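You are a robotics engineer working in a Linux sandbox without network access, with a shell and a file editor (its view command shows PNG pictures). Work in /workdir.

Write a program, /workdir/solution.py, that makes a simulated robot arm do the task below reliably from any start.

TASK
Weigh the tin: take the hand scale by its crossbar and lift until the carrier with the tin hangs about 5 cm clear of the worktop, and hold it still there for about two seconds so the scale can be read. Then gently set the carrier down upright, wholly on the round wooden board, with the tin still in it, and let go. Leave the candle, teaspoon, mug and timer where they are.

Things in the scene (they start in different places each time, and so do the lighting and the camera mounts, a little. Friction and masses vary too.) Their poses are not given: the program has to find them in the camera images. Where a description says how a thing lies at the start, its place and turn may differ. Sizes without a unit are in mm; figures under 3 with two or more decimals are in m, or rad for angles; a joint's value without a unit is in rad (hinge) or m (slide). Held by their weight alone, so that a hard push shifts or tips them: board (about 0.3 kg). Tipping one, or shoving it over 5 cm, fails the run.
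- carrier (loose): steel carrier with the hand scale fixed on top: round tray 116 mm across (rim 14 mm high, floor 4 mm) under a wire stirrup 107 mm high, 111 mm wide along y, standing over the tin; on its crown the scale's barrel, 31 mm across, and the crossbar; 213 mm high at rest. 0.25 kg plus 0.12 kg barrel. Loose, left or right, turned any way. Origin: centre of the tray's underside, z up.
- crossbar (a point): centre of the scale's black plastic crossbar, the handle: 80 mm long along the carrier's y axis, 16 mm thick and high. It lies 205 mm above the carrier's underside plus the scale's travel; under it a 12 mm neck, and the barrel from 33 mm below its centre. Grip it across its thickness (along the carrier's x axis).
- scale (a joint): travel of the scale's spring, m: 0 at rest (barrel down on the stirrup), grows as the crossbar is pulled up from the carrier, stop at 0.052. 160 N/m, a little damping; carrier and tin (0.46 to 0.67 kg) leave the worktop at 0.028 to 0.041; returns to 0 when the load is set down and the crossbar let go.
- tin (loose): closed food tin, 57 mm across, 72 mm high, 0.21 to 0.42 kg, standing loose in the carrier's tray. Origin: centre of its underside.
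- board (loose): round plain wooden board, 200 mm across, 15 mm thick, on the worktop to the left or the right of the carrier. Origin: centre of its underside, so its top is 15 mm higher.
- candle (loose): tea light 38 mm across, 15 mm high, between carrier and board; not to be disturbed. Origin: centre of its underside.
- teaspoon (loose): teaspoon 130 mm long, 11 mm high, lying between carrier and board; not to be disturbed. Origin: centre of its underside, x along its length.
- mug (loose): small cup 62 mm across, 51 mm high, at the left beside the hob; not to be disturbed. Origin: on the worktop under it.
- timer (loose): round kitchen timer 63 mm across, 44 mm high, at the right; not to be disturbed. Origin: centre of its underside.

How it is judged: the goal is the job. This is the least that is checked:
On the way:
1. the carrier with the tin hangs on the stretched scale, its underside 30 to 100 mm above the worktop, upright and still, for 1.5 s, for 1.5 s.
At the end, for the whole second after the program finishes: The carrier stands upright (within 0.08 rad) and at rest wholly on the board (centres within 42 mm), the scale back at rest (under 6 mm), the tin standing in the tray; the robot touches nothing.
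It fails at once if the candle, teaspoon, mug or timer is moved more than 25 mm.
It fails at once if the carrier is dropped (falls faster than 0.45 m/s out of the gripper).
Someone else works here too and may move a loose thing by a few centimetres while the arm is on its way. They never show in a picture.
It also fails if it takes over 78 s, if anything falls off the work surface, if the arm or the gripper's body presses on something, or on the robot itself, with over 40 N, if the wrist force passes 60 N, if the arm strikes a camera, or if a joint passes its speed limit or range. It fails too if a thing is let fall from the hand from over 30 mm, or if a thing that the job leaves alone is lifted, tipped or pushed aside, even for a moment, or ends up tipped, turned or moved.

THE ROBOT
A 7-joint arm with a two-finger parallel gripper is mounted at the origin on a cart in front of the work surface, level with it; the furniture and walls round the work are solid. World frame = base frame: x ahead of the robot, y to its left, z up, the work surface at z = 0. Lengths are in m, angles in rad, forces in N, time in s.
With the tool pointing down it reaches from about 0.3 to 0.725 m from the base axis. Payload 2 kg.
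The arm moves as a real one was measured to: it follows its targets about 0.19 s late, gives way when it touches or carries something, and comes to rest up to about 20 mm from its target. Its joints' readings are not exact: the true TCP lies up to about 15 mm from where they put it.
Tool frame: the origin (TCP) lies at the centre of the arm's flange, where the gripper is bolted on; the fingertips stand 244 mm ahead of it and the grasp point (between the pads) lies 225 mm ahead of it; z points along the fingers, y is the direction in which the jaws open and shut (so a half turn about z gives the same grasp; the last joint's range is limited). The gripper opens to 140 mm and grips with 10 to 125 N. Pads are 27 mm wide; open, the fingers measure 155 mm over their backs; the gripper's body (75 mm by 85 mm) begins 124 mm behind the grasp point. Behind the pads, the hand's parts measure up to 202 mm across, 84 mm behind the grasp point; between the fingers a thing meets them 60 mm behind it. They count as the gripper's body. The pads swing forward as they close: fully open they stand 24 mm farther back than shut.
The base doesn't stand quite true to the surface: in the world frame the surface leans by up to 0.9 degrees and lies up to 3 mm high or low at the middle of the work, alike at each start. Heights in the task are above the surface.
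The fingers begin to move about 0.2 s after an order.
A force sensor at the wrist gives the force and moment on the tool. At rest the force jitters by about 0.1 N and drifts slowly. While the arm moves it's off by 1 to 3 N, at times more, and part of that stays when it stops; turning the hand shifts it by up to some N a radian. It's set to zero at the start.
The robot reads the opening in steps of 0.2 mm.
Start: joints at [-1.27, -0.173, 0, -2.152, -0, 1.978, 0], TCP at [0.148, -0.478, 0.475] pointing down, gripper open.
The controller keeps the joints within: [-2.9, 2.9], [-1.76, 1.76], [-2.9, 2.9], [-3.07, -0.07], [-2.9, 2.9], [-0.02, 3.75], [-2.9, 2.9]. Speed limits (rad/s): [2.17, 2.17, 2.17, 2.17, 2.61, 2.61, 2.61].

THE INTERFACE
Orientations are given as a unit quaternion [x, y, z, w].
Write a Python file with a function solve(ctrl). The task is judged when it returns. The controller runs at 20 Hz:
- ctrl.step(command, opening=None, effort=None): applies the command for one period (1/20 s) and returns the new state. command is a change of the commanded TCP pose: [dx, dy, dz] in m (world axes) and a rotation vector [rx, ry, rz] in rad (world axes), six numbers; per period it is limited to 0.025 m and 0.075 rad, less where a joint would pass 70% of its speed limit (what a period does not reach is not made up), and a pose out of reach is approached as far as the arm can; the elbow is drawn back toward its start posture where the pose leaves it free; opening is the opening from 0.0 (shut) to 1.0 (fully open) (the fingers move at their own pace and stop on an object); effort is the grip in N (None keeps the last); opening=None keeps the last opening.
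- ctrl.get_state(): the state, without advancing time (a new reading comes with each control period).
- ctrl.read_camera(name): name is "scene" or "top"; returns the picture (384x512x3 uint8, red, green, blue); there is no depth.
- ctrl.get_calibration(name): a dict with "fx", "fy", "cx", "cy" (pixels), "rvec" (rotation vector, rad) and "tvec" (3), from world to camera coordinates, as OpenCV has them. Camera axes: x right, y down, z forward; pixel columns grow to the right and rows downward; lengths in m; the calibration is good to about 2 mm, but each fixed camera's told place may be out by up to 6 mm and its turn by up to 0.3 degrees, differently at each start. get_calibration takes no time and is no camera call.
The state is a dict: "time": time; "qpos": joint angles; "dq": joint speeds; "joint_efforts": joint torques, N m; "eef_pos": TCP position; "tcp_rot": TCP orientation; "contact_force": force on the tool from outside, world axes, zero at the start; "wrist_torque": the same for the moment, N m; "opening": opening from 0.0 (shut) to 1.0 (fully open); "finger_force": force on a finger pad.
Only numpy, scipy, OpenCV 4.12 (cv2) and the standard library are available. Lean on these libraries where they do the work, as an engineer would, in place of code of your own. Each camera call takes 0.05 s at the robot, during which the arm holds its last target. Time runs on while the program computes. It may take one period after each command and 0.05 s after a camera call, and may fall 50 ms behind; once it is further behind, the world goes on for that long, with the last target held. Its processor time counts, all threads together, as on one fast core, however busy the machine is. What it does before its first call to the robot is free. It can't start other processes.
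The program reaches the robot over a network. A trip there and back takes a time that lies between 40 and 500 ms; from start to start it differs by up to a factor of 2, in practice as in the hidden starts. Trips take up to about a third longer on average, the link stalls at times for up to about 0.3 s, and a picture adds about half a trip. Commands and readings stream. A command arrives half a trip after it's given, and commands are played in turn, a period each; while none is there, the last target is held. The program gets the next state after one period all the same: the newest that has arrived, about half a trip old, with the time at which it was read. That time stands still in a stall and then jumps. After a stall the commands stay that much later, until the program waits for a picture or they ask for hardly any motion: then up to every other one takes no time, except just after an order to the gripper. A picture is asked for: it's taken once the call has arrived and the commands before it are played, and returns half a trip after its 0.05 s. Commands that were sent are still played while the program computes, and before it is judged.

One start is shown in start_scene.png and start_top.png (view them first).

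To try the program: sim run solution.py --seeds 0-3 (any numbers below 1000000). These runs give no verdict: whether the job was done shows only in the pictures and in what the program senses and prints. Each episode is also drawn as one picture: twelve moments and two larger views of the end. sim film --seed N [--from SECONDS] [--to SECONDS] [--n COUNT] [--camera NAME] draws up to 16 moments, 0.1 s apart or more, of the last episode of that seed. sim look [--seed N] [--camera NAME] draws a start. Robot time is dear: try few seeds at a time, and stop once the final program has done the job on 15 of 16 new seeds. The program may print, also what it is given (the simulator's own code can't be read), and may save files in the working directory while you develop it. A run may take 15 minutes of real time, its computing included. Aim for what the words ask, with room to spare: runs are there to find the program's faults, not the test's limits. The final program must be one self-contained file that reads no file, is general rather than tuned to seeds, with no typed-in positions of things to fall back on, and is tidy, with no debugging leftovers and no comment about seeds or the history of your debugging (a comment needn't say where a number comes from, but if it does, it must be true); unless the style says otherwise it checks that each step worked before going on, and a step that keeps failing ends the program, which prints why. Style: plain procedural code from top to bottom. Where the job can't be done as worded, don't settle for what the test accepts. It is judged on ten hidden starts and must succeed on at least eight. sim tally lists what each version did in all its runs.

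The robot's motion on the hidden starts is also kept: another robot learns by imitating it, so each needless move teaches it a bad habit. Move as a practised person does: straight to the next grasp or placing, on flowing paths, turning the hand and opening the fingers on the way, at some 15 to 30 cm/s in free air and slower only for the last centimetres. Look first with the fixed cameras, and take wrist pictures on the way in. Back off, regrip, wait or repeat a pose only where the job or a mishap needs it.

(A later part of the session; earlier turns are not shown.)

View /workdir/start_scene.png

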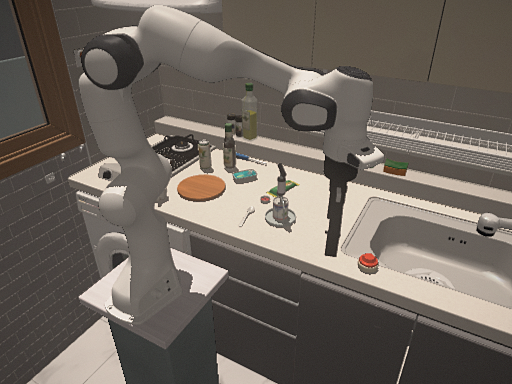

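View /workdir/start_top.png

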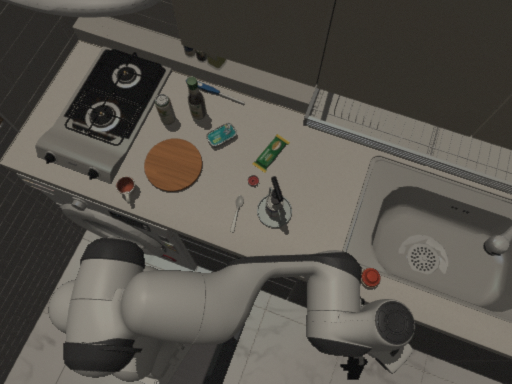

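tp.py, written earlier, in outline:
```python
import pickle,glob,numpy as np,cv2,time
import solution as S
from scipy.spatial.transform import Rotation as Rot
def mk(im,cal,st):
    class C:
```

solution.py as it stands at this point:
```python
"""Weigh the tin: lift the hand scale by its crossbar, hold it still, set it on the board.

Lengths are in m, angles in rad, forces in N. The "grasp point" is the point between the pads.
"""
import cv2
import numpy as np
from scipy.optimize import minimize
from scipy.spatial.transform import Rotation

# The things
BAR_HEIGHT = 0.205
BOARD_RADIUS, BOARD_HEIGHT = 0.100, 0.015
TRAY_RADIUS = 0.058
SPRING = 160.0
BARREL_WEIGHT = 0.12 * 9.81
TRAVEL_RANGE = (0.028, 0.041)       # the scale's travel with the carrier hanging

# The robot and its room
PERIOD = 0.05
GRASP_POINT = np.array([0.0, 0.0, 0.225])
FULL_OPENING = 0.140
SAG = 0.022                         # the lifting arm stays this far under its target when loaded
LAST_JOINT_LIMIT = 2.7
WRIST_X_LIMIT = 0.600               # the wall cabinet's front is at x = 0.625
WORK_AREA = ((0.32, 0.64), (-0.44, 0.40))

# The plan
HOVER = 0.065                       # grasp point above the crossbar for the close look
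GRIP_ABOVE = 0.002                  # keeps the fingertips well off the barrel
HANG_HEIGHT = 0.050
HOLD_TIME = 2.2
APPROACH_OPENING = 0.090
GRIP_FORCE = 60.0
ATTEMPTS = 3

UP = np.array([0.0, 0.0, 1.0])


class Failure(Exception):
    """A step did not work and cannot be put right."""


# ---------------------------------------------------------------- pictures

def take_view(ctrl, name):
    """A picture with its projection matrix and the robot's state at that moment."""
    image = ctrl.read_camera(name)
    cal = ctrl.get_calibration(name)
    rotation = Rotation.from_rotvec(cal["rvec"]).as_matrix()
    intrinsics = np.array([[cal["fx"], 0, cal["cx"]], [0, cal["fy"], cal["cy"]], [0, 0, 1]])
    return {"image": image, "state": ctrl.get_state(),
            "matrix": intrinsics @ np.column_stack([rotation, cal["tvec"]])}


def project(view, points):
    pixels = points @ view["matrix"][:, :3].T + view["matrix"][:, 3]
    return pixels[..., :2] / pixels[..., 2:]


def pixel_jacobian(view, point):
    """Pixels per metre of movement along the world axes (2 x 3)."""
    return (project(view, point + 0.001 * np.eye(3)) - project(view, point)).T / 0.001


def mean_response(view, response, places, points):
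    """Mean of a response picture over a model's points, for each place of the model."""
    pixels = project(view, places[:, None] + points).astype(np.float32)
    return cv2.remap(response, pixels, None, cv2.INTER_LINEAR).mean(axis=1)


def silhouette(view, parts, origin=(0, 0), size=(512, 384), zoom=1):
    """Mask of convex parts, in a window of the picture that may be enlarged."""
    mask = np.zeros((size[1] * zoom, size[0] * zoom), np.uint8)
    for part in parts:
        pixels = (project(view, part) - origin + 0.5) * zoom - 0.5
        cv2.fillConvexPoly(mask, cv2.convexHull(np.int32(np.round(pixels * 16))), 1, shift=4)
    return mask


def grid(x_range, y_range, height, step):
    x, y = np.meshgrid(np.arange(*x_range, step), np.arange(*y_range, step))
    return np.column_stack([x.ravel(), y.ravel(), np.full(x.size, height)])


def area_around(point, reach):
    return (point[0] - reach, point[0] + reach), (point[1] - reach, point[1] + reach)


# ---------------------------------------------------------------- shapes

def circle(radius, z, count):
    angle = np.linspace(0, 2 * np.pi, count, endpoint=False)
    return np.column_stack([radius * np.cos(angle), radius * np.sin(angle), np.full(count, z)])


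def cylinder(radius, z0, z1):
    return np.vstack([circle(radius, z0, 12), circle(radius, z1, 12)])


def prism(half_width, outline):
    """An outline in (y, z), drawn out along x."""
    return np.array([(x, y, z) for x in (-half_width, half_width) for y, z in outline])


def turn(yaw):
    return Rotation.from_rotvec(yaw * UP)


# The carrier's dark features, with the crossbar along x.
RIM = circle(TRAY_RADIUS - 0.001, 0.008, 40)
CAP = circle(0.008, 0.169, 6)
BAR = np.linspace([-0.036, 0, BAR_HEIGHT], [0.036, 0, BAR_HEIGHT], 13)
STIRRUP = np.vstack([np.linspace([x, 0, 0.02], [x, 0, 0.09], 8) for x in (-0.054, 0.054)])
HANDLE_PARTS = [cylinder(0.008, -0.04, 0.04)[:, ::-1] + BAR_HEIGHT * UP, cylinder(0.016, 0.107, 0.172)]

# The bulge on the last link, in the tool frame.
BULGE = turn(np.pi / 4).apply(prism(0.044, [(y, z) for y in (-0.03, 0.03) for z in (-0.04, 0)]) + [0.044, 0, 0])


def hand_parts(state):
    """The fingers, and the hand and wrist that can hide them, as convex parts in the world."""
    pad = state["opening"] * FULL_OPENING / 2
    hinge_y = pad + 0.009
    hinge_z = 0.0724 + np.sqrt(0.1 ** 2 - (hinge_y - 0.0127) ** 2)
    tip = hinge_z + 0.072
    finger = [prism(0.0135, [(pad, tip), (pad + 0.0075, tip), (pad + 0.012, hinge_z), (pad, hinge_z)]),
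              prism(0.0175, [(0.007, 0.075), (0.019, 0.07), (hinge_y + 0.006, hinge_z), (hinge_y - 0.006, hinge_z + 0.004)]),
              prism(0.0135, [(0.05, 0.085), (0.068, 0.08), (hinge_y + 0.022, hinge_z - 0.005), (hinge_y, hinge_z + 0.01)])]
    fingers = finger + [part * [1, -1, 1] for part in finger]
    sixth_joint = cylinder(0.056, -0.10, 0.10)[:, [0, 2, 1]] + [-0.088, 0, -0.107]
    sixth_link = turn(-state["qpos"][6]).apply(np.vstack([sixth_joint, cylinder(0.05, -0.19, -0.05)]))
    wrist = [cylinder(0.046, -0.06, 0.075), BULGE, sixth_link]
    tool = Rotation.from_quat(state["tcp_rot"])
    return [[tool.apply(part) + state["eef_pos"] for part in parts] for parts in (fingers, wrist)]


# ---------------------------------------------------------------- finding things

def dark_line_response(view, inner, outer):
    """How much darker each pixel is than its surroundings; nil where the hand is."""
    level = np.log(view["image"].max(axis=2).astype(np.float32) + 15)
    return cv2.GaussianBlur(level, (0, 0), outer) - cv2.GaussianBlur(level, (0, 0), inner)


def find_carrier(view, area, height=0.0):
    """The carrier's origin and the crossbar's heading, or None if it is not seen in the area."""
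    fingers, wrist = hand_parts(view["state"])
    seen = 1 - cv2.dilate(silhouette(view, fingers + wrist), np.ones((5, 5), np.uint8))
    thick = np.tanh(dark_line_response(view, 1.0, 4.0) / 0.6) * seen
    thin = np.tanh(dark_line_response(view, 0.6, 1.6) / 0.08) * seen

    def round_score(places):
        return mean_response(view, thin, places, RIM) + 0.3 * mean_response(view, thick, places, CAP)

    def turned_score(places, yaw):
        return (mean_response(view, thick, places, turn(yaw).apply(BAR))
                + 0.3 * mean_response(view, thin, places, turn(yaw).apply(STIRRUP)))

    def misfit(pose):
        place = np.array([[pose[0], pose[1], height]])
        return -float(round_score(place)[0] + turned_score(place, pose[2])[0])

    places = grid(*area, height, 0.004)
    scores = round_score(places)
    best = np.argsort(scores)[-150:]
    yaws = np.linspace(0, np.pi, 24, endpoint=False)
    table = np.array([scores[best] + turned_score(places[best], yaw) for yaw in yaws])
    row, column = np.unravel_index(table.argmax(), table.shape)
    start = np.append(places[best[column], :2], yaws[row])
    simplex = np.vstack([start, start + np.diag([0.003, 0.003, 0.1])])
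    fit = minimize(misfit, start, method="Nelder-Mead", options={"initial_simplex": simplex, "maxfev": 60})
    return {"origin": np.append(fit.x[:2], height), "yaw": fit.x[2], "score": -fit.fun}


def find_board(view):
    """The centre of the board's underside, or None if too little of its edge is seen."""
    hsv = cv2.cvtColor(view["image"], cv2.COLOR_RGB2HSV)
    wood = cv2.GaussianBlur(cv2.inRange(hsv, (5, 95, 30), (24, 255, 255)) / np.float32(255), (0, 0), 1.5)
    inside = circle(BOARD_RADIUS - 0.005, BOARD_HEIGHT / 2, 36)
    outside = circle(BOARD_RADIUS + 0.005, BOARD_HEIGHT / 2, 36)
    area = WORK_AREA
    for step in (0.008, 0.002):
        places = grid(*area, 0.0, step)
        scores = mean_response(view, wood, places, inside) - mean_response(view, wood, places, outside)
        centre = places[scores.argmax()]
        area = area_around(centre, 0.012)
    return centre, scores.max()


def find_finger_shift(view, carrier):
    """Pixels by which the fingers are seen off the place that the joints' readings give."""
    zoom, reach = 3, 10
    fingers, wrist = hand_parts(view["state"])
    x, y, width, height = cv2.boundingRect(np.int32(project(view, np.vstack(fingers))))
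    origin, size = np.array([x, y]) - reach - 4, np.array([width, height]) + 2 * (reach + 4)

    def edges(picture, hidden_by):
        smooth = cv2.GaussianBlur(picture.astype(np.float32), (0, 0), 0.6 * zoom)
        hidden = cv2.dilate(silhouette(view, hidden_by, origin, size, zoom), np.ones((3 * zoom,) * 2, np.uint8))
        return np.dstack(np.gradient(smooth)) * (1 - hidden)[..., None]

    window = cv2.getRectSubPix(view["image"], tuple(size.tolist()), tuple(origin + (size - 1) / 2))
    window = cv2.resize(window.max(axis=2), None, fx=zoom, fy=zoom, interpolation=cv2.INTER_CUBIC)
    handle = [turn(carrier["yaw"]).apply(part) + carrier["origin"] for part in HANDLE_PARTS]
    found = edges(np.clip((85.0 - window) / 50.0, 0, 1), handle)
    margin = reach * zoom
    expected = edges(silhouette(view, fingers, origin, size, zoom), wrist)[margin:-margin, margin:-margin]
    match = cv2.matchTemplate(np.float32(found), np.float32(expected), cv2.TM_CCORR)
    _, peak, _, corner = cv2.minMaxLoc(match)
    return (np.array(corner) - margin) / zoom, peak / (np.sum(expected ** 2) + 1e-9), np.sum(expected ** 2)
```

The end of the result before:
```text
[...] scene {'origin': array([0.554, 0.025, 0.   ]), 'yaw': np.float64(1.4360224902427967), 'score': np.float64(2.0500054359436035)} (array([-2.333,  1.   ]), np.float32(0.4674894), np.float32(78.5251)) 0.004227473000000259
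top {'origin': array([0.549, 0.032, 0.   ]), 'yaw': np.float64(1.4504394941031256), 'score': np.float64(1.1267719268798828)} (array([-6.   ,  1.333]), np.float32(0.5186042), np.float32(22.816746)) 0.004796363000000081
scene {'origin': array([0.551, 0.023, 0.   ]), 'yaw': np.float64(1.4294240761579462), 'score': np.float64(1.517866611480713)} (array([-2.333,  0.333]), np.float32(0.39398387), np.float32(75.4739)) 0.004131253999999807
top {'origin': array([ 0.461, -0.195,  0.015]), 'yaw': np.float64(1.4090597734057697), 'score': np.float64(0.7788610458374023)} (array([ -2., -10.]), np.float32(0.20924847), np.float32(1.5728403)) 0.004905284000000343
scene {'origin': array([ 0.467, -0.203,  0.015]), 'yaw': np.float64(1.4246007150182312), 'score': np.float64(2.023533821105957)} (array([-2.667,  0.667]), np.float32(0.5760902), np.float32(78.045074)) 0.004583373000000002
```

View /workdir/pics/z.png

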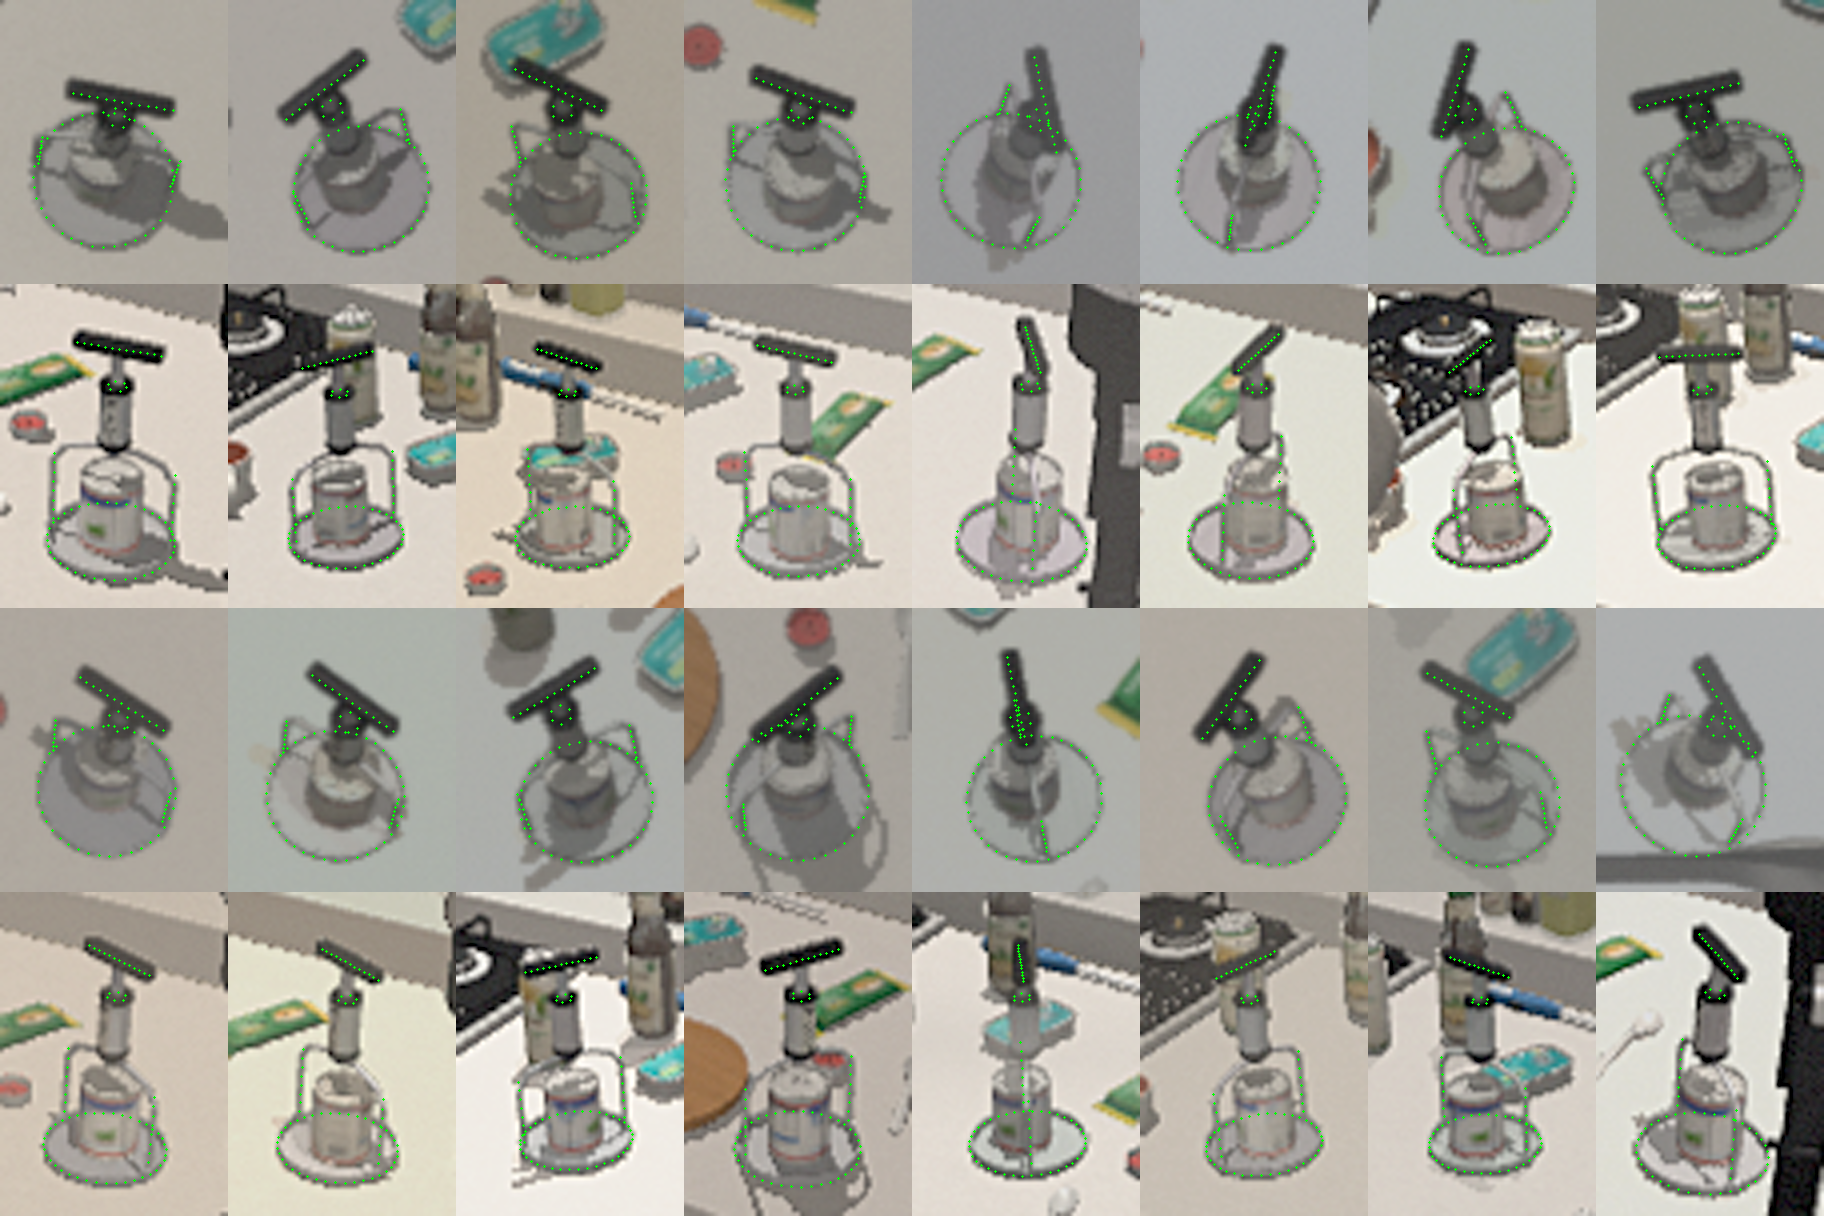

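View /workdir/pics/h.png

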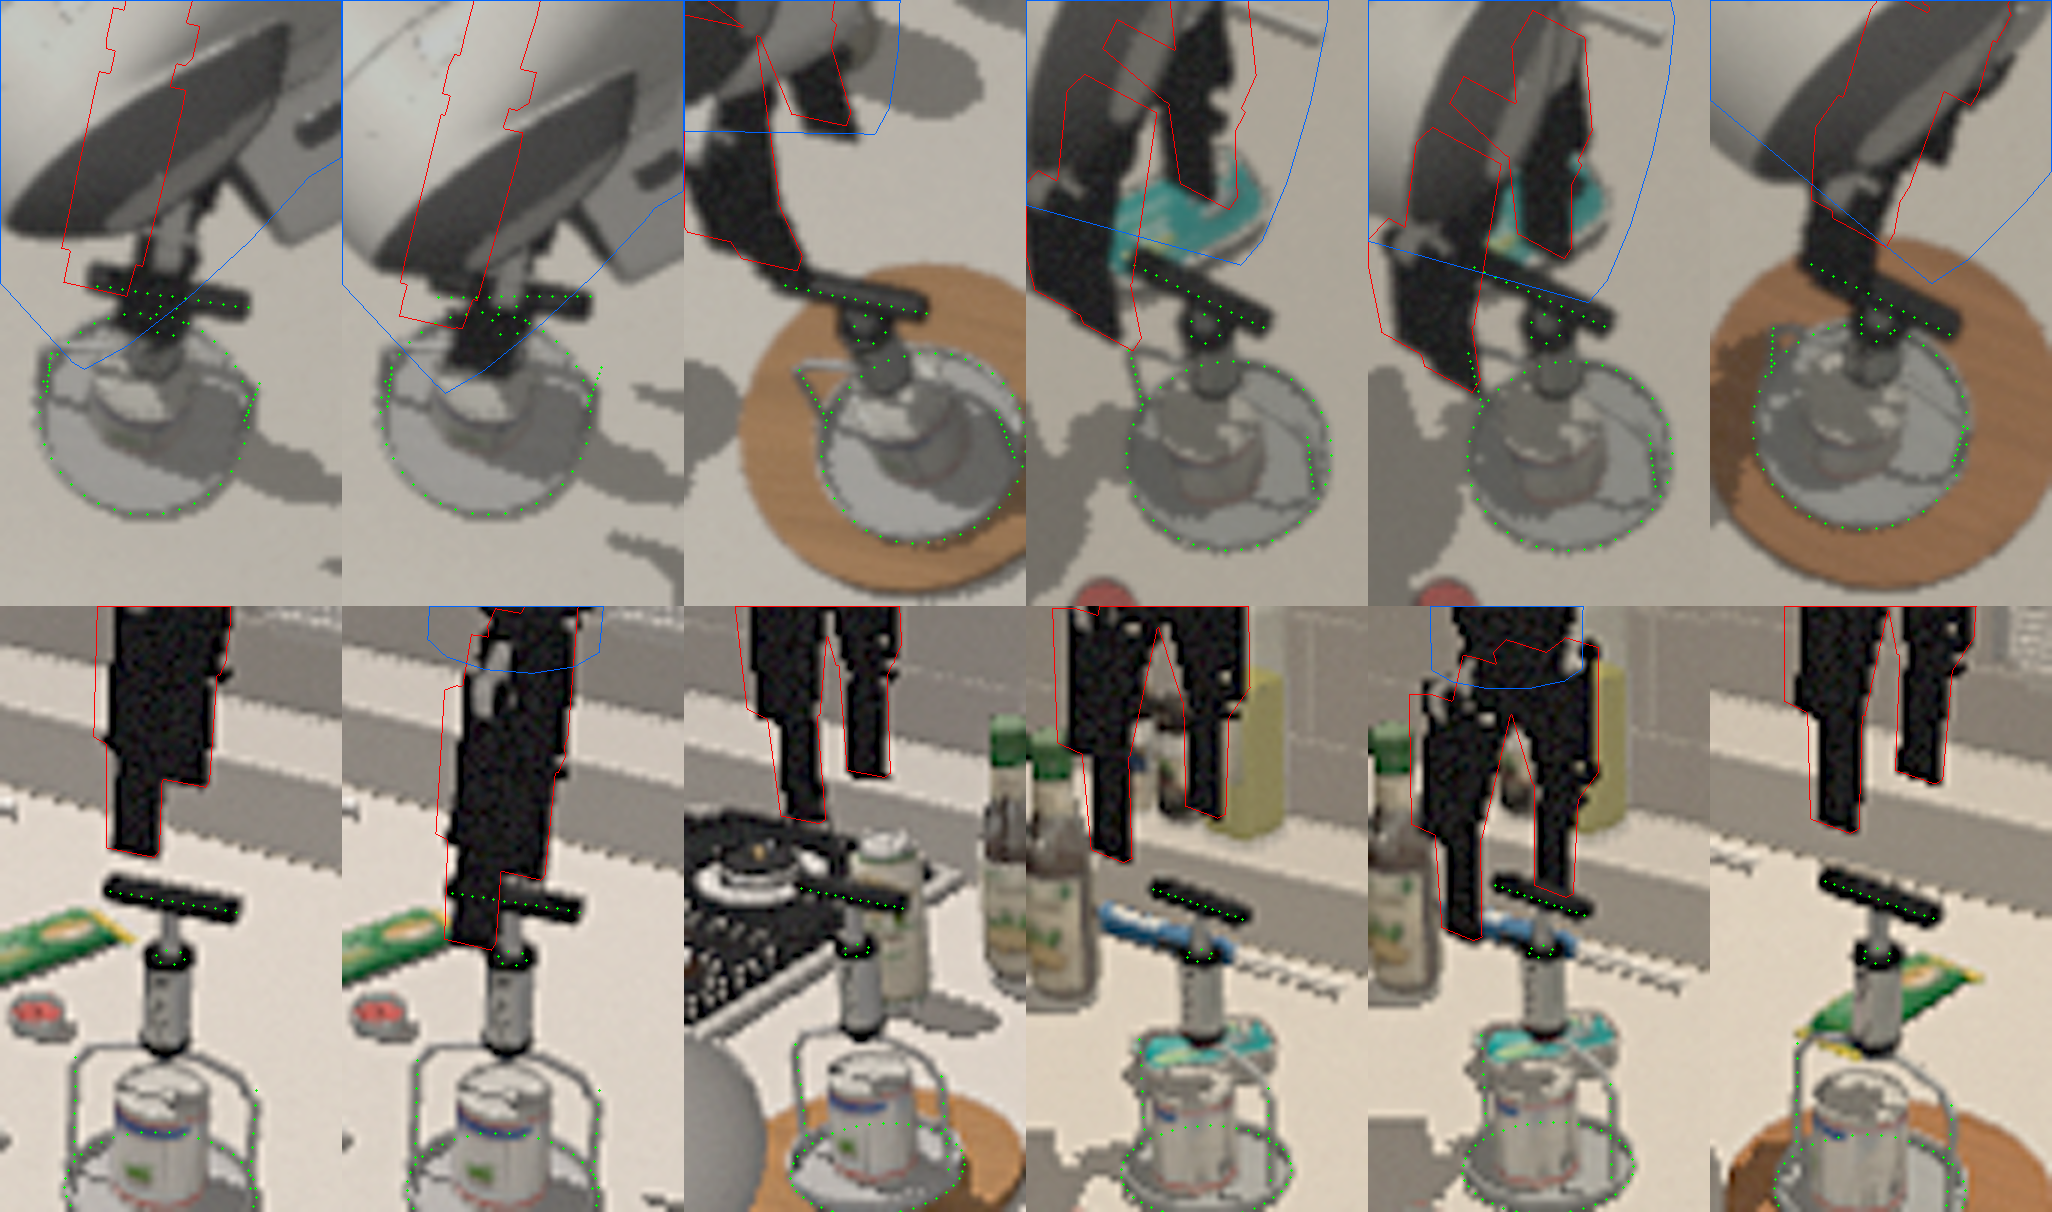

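```bash
cd /workdir; cat > exp2.py <<'E'
import numpy as np,pickle,os
from scipy.spatial.transform import Rotation as Rot
def solve(ctrl):
    P=[];st=ctrl.get_state();cal={n:ctrl.get_calibration(n) for n in('top','scene')}
    cmd=[st['eef_pos'].copy(),Rot.from_quat(st['tcp_rot'])]
    def move(p,R,T,op=None):
        p0,R0=cmd[0].copy(),cmd[1];w=(R*R0.inv()).as_rotvec();n=int(T*20)
        for i in range(1,n+1):
            t=i/n;s=t*t*(3-2*t);pp=p0+s*(p-p0);RR=Rot.from_rotvec(s*w)*R0
            ctrl.step(np.r_[pp-cmd[0],(RR*cmd[1].inv()).as_rotvec()],op);cmd[:]=pp,RR
    for k,y in enumerate((-.29,-.15,.02,.17)):
        qs=np.arange(6)*.52-.5+.13*k
        for j,q7 in enumerate(qs[::-1] if k%2 else qs):
            R=Rot.from_euler('xz',[np.pi,np.arctan2(y,.47)-q7]);p=np.array([.47,y,.51])
            move(p,R,(2 if k==0 else 1.1) if j==0 else .6,.09/.14);move(p,R,.3)
            d={}
            for n in('top','scene'):d[n]=ctrl.read_camera(n);d['st_'+n]=ctrl.get_state()
            P.append(d)
    pickle.dump(dict(P=P,cal=cal),open('/workdir/logs/h_%d.pk'%os.getpid(),'wb'))
E
sim run exp2.py --seeds 7-8 | grep -v drawn; ls logs
```

```text
seed 7: ran (49.33 s)
  peaks (forces smoothed over 0.04 s; joint_speed as a share of its limit): {'wrist_N': 1.92, 'joint_speed': 0.45}
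seed 8: ran (42.03 s)
  peaks (forces smoothed over 0.04 s; joint_speed as a share of its limit): {'wrist_N': 1.3, 'joint_speed': 0.45}
2 run
e_448_-241.pk
e_552_32.pk
h_1367.pk
h_1368.pk
```

```bash
cd /workdir; python - <<'E'
s=open('solution.py').read()
s=s.replace("cylinder(0.056, -0.10, 0.10)[:, [0, 2, 1]]","cylinder(0.052, -0.052, 0.052)[:, [0, 2, 1]]")
a=s.index('    window = cv2.getRectSubPix');b=s.index('    match = cv2')
s=s[:a]+'''    window = cv2.getRectSubPix(view["image"], tuple(size.tolist()), tuple(origin + (size - 1) / 2))
    window = cv2.resize(window.max(axis=2), None, fx=zoom, fy=zoom, interpolation=cv2.INTER_CUBIC)
    model = silhouette(view, fingers, origin, size, zoom)
    black = np.percentile(window[model > 0], 10)
    handle = [turn(carrier["yaw"]).apply(part) + carrier["origin"] for part in HANDLE_PARTS]
    found = edges(np.clip((black + 70 - window) / 60, 0, 1), handle)
    margin = reach * zoom
    expected = edges(model, wrist)[margin:-margin, margin:-margin]
'''+s[b:]
open('solution.py','w').write(s)
E
cat > th.py <<'E'
import pickle,glob,numpy as np,cv2,sys
import solution as S
from tp import mk,draw
V=[]
for f in sorted(glob.glob('logs/h_*')):
    D=pickle.load(open(f,'rb'))
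    V.append([[mk(d[c],D['cal'][c],d['st_'+c]) for c in('top','scene')] for d in D['P']])
far={'origin':np.array([.5,-.9,0]),'yaw':0}
if __name__=='__main__':
  for k,run in enumerate(V):
    T=[]
    for pair in run:
        r=[S.find_finger_shift(v,far) for v in pair]
        print(pair[0]['state']['eef_pos'][:2],'%.2f'%pair[0]['state']['qpos'][6],*['| %s %.2f %4.0f'%(a.round(1),b,c) for a,b,c in r])
        T.append(np.vstack([draw(v,{'origin':v['state']['eef_pos']-[0,0,.5],'yaw':0},s[0],z=3,W=57,H=81,ctr=.33) for v,s in zip(pair,r)]))
    cv2.imwrite(f'pics/h{k}.png',np.vstack([np.hstack(T[:12]),np.hstack(T[12:])]))
E
python th.py
```

View /workdir/pics/h0.png

```text
[ 0.467 -0.287] -0.49 | [-3.7 -2.7] 0.59   29 | [-2.3  1.7] 0.52   97
[ 0.466 -0.289] -0.02 | [-1.7 -3. ] 0.49   32 | [-2. -1.] 0.50   83
[ 0.466 -0.289] 0.51 | [-3.  -1.3] 0.43   26 | [-2.3  2.3] 0.67   48
[ 0.466 -0.289] 1.03 | [-4.  -0.7] 0.56   19 | [-3.  2.] 0.53   63
[ 0.466 -0.289] 1.55 | [  0.3 -10. ] 0.38   13 | [-2.7  2. ] 0.46   94
[ 0.466 -0.289] 2.07 | [-4. -3.] 0.58   26 | [-2.7  2.3] 0.54  114
[ 0.476 -0.153] 2.19 | [-4. -2.] 0.58   38 | [-2.3  2.3] 0.59  110
[ 0.477 -0.151] 1.72 | [-4.  -1.3] 0.47   26 | [-2.3  1.7] 0.51   91
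[ 0.477 -0.151] 1.21 | [-5.  -0.3] 0.51   22 | [-2.7  2. ] 0.55   65
[ 0.476 -0.151] 0.69 | [-3.7 -0.3] 0.57   27 | [-2.3  2.3] 0.76   46
[ 0.476 -0.151] 0.18 | [-1.7 -2.3] 0.48   32 | [-2.   1.7] 0.52   78
[ 0.476 -0.151] -0.34 | [-3.3 -2. ] 0.48   32 | [-2.   1.7] 0.56   95
[0.477 0.019] -0.28 | [-3.3 -1.3] 0.57   43 | [-2.3  2. ] 0.56   99
[0.477 0.02 ] 0.23 | [-2.  -1.3] 0.55   34 | [-2.   1.7] 0.55   83
[0.477 0.02 ] 0.75 | [-3.3  1. ] 0.51   32 | [-2.3  2.3] 0.57   47
[0.477 0.02 ] 1.27 | [-3.  1.] 0.40   28 | [-2.3  2.3] 0.50   47
[0.477 0.02 ] 1.79 | [-4.7  0.3] 0.49   46 | [-2.3  2. ] 0.50   84
[0.477 0.02 ] 2.31 | [-4.  -0.3] 0.59   51 | [-2.3  2. ] 0.59  100
[0.465 0.167] 2.43 | [-4.   0.7] 0.59   64 | [-2.  2.] 0.63   94
[0.464 0.169] 1.97 | [-4.3  1. ] 0.57   59 | [-2.3 -0.3] 0.52   80
[0.464 0.169] 1.46 | [-4.3  2. ] 0.44   38 | [-2.   1.3] 0.50   45
[0.464 0.169] 0.95 | [-3.  2.] 0.57   35 | [-2.  2.] 0.64   46
[0.464 0.169] 0.43 | [-2.3 -0.3] 0.49   46 | [-1.7  1.7] 0.60   82
[0.464 0.169] -0.09 | [-3.3 -0.7] 0.53   59 | [-2.   1.7] 0.64   98
[ 0.467 -0.287] -0.49 | [-2.3 -2. ] 0.55   30 | [-1.3 -1.3] 0.61   96
[ 0.466 -0.289] -0.02 | [ 0.  -2.7] 0.49   32 | [-1.7 -1. ] 0.52   83
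[ 0.466 -0.289] 0.50 | [-1.7 -0.7] 0.51   26 | [-1.3 -1. ] 0.75   48
[ 0.466 -0.289] 1.03 | [-2.3 -0.7] 0.71   20 | [-1.7 -4.7] 0.47   59
[ 0.466 -0.288] 1.55 | [-2.3 -0.3] 0.52   16 | [-2.3 -0.3] 0.49   92
[ 0.466 -0.288] 2.07 | [-3. -2.] 0.57   31 | [-1.7 -0.3] 0.60  112
[ 0.476 -0.153] 2.19 | [-2.3 -1. ] 0.58   40 | [-1.7  0. ] 0.63  108
[ 0.477 -0.151] 1.72 | [-3. -1.] 0.53   28 | [-2.  -0.7] 0.54   90
[ 0.476 -0.151] 1.21 | [-3.7 -0.3] 0.54   22 | [-2.  -0.3] 0.56   62
[ 0.476 -0.151] 0.69 | [-1.7  0. ] 0.50   27 | [-1.3 -0.7] 0.78   46
[ 0.476 -0.151] 0.18 | [ 0.  -1.7] 0.44   32 | [-1.3 -0.7] 0.58   78
[ 0.476 -0.151] -0.34 | [-1.7 -1.7] 0.45   33 | [-1.3 -0.7] 0.61   93
[0.477 0.019] -0.28 | [-2.  -1.3] 0.53   45 | [-1.3 -0.3] 0.59   98
[0.477 0.02 ] 0.23 | [-0.7 -1.3] 0.54   33 | [-2.  0.] 0.54   82
[0.477 0.02 ] 0.75 | [-1.7  0.7] 0.48   31 | [-1.3  0.3] 0.67   47
[0.477 0.02 ] 1.27 | [-3.3  1. ] 0.46   28 | [-0.7  0.7] 0.51   47
[0.477 0.02 ] 1.79 | [-3.3  0. ] 0.57   47 | [-2.  0.] 0.48   83
[0.477 0.02 ] 2.31 | [-2.7  0. ] 0.61   51 | [-1.3  0. ] 0.60   99
[0.465 0.167] 2.43 | [-2.7  0.7] 0.63   63 | [-1.3  0.3] 0.59   92
[0.464 0.169] 1.97 | [-2.7  1.3] 0.56   58 | [-2.   0.3] 0.49   79
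[0.464 0.169] 1.46 | [-2.7  2. ] 0.47   38 | [-2.  1.] 0.50   45
[0.464 0.169] 0.95 | [-1.3  2. ] 0.56   36 | [-1.3  0.3] 0.65   46
[0.464 0.169] 0.43 | [-1.  -0.3] 0.51   46 | [-1.  0.] 0.56   81
[0.464 0.169] -0.09 | [-2. -1.] 0.54   59 | [-1.3  0. ] 0.62   97
```

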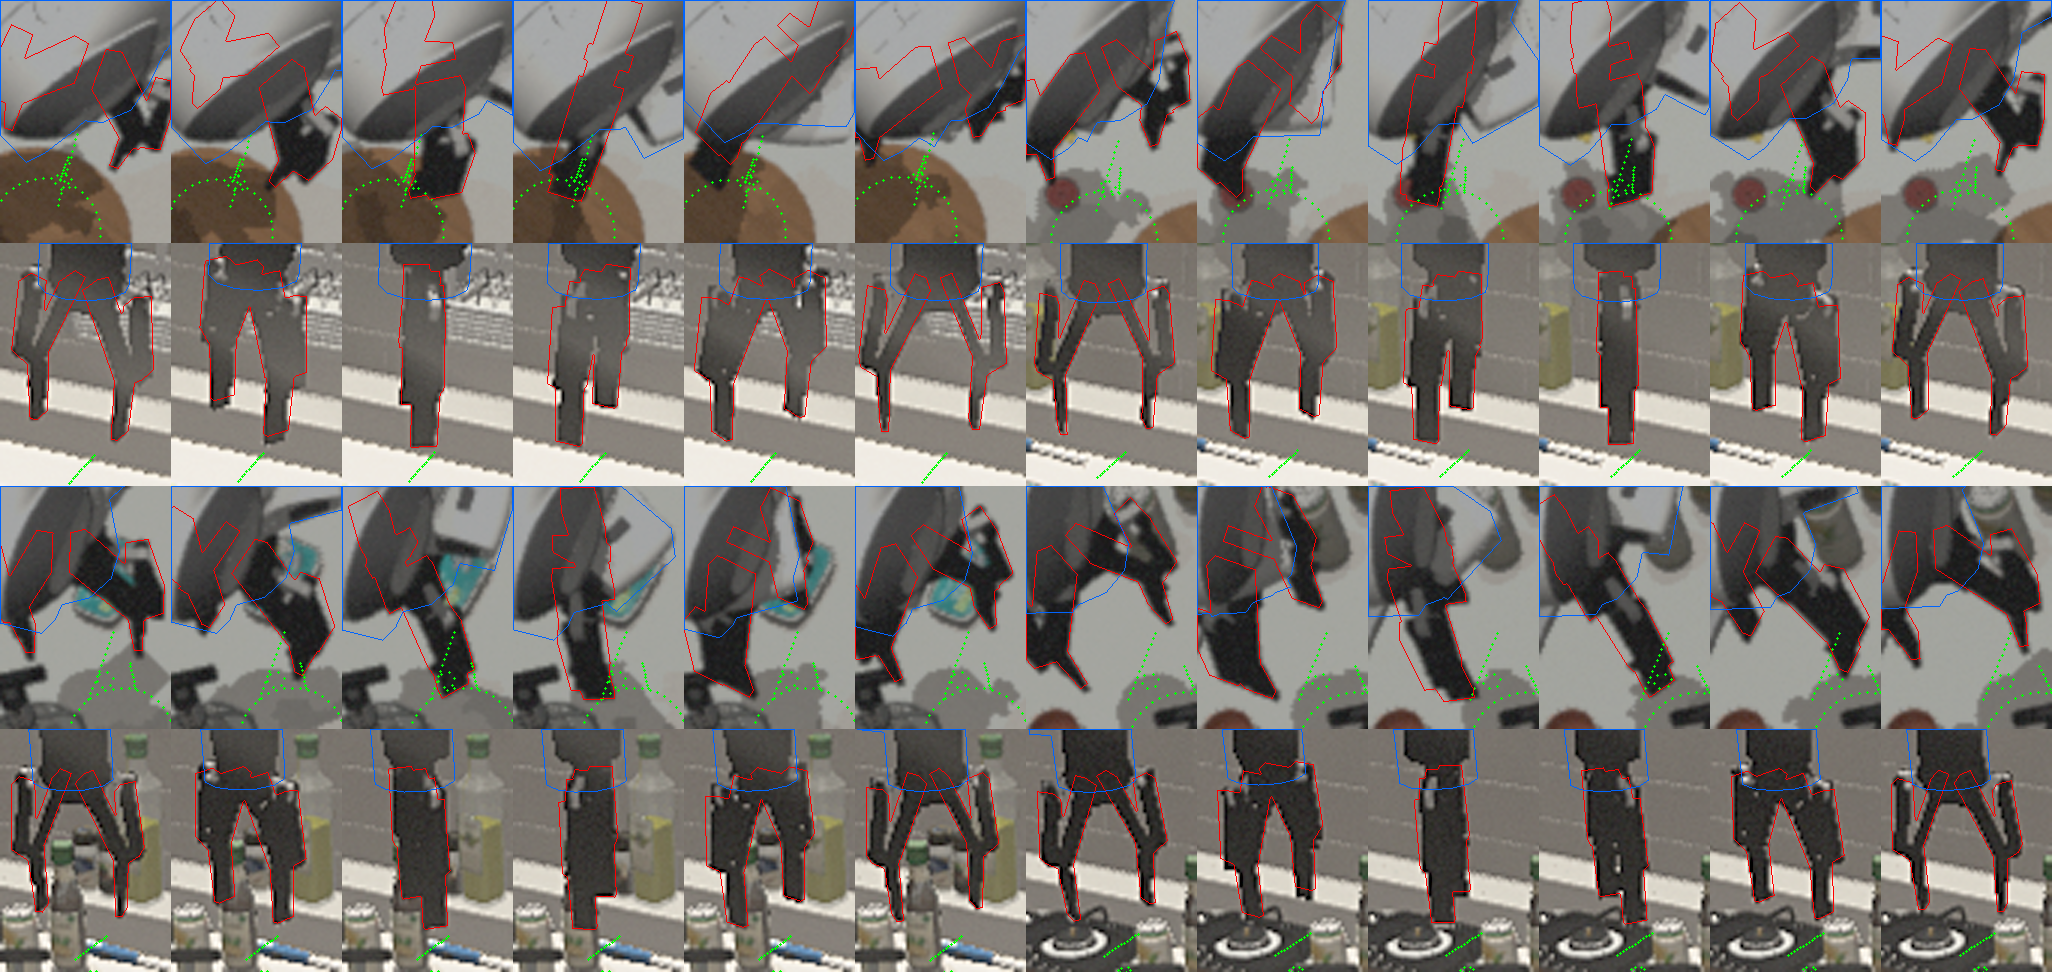

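```bash
cd /workdir; python - <<'E'
s=open('solution.py').read()
a=s.index('    pad = state["opening"]');b=s.index('    sixth_joint =')
s=s[:a]+'    fingers = FINGER + [part * [1, -1, 1] for part in FINGER]\n'+s[b:]
s=s.replace('# The bulge on','FINGER = []\n\n# The bulge on')
s=s.replace("peak / (np.sum(expected ** 2) + 1e-9), np.sum(expected ** 2)","peak / (np.sum(expected ** 2) + 1e-9), np.sum(expected ** 2)")
open('solution.py','w').write(s)
E
cat > fit.py <<'E'
import numpy as np,cv2,solution as S
from multiprocessing import Pool
from th import V,far
cv2.setNumThreads(1)
views=[v for r in V for p in r for v in p]
def build(p):
    p=np.array(p)/1e3
    return [S.prism(p[0],[(p[1],.2355),(p[2],.2355),(p[3],p[4]),(p[1],p[4])]),
            S.prism(p[5],[(p[6],.075),(p[7],.07),(p[8],p[9]),(p[10],p[11])]),
            S.prism(p[12],[(p[13],p[14]),(p[15],p[16]),(p[17],p[18]),(p[19],p[20])])]
def cost(p):
    S.FINGER=build(p);t=0
    for v in views:
        s,q,e=S.find_finger_shift(v,far);t+=q*np.sqrt(e)
    return -t/len(views)
p=np.array([13.5,45,52.5,57,163.5, 17.5,7,19,60,163.5,48,167.5, 13.5,55,90,68,85,76,158.5,60,170.])
if __name__=='__main__':
  with Pool(4) as P:
    c=cost(p)
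    for step in(3,3,2,2,1,1,1):
        for i in range(len(p)):
            c4=[p+np.eye(len(p))[i]*step*k for k in(-1,-.5,.5,1)];r=P.map(cost,c4)
            if min(r)<c:c=min(r);p=c4[int(np.argmin(r))]
        print(c,p.round(1).tolist(),flush=True)
E
OMP_NUM_THREADS=1 python fit.py
```

```text
-5.0341525 [10.5, 45.0, 52.5, 57.0, 163.5, 14.5, 10.0, 16.0, 57.0, 166.5, 49.5, 169.0, 10.5, 56.5, 93.0, 65.0, 88.0, 74.5, 161.5, 60.0, 167.0]
-5.22784 [10.5, 45.0, 51.0, 57.0, 160.5, 11.5, 7.0, 19.0, 57.0, 166.5, 49.5, 170.5, 10.5, 55.0, 94.5, 65.0, 88.0, 74.5, 161.5, 61.5, 164.0]
-5.3032355 [11.5, 46.0, 51.0, 58.0, 158.5, 10.5, 5.0, 19.0, 58.0, 167.5, 49.5, 171.5, 10.5, 55.0, 94.5, 65.0, 87.0, 74.5, 161.5, 61.5, 164.0]
-5.304969 [11.5, 46.0, 51.0, 58.0, 156.5, 10.5, 5.0, 19.0, 58.0, 167.5, 49.5, 171.5, 10.5, 55.0, 94.5, 65.0, 87.0, 74.5, 161.5, 61.5, 164.0]
-5.3145366 [11.5, 46.0, 50.5, 58.0, 156.5, 10.5, 5.0, 18.5, 58.5, 168.5, 49.5, 171.5, 10.5, 55.5, 95.0, 64.5, 87.5, 74.5, 161.0, 61.5, 164.5]
-5.317859 [11.5, 46.0, 50.5, 57.5, 157.5, 10.5, 5.0, 18.5, 59.0, 169.5, 49.5, 171.0, 10.5, 55.5, 95.0, 64.5, 87.5, 74.5, 161.0, 61.5, 164.5]
-5.320309 [11.5, 46.0, 50.5, 57.0, 157.0, 10.5, 4.5, 18.0, 59.0, 169.0, 50.0, 171.5, 10.5, 55.5, 95.0, 64.5, 87.5, 74.5, 161.0, 61.5, 164.5]
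```

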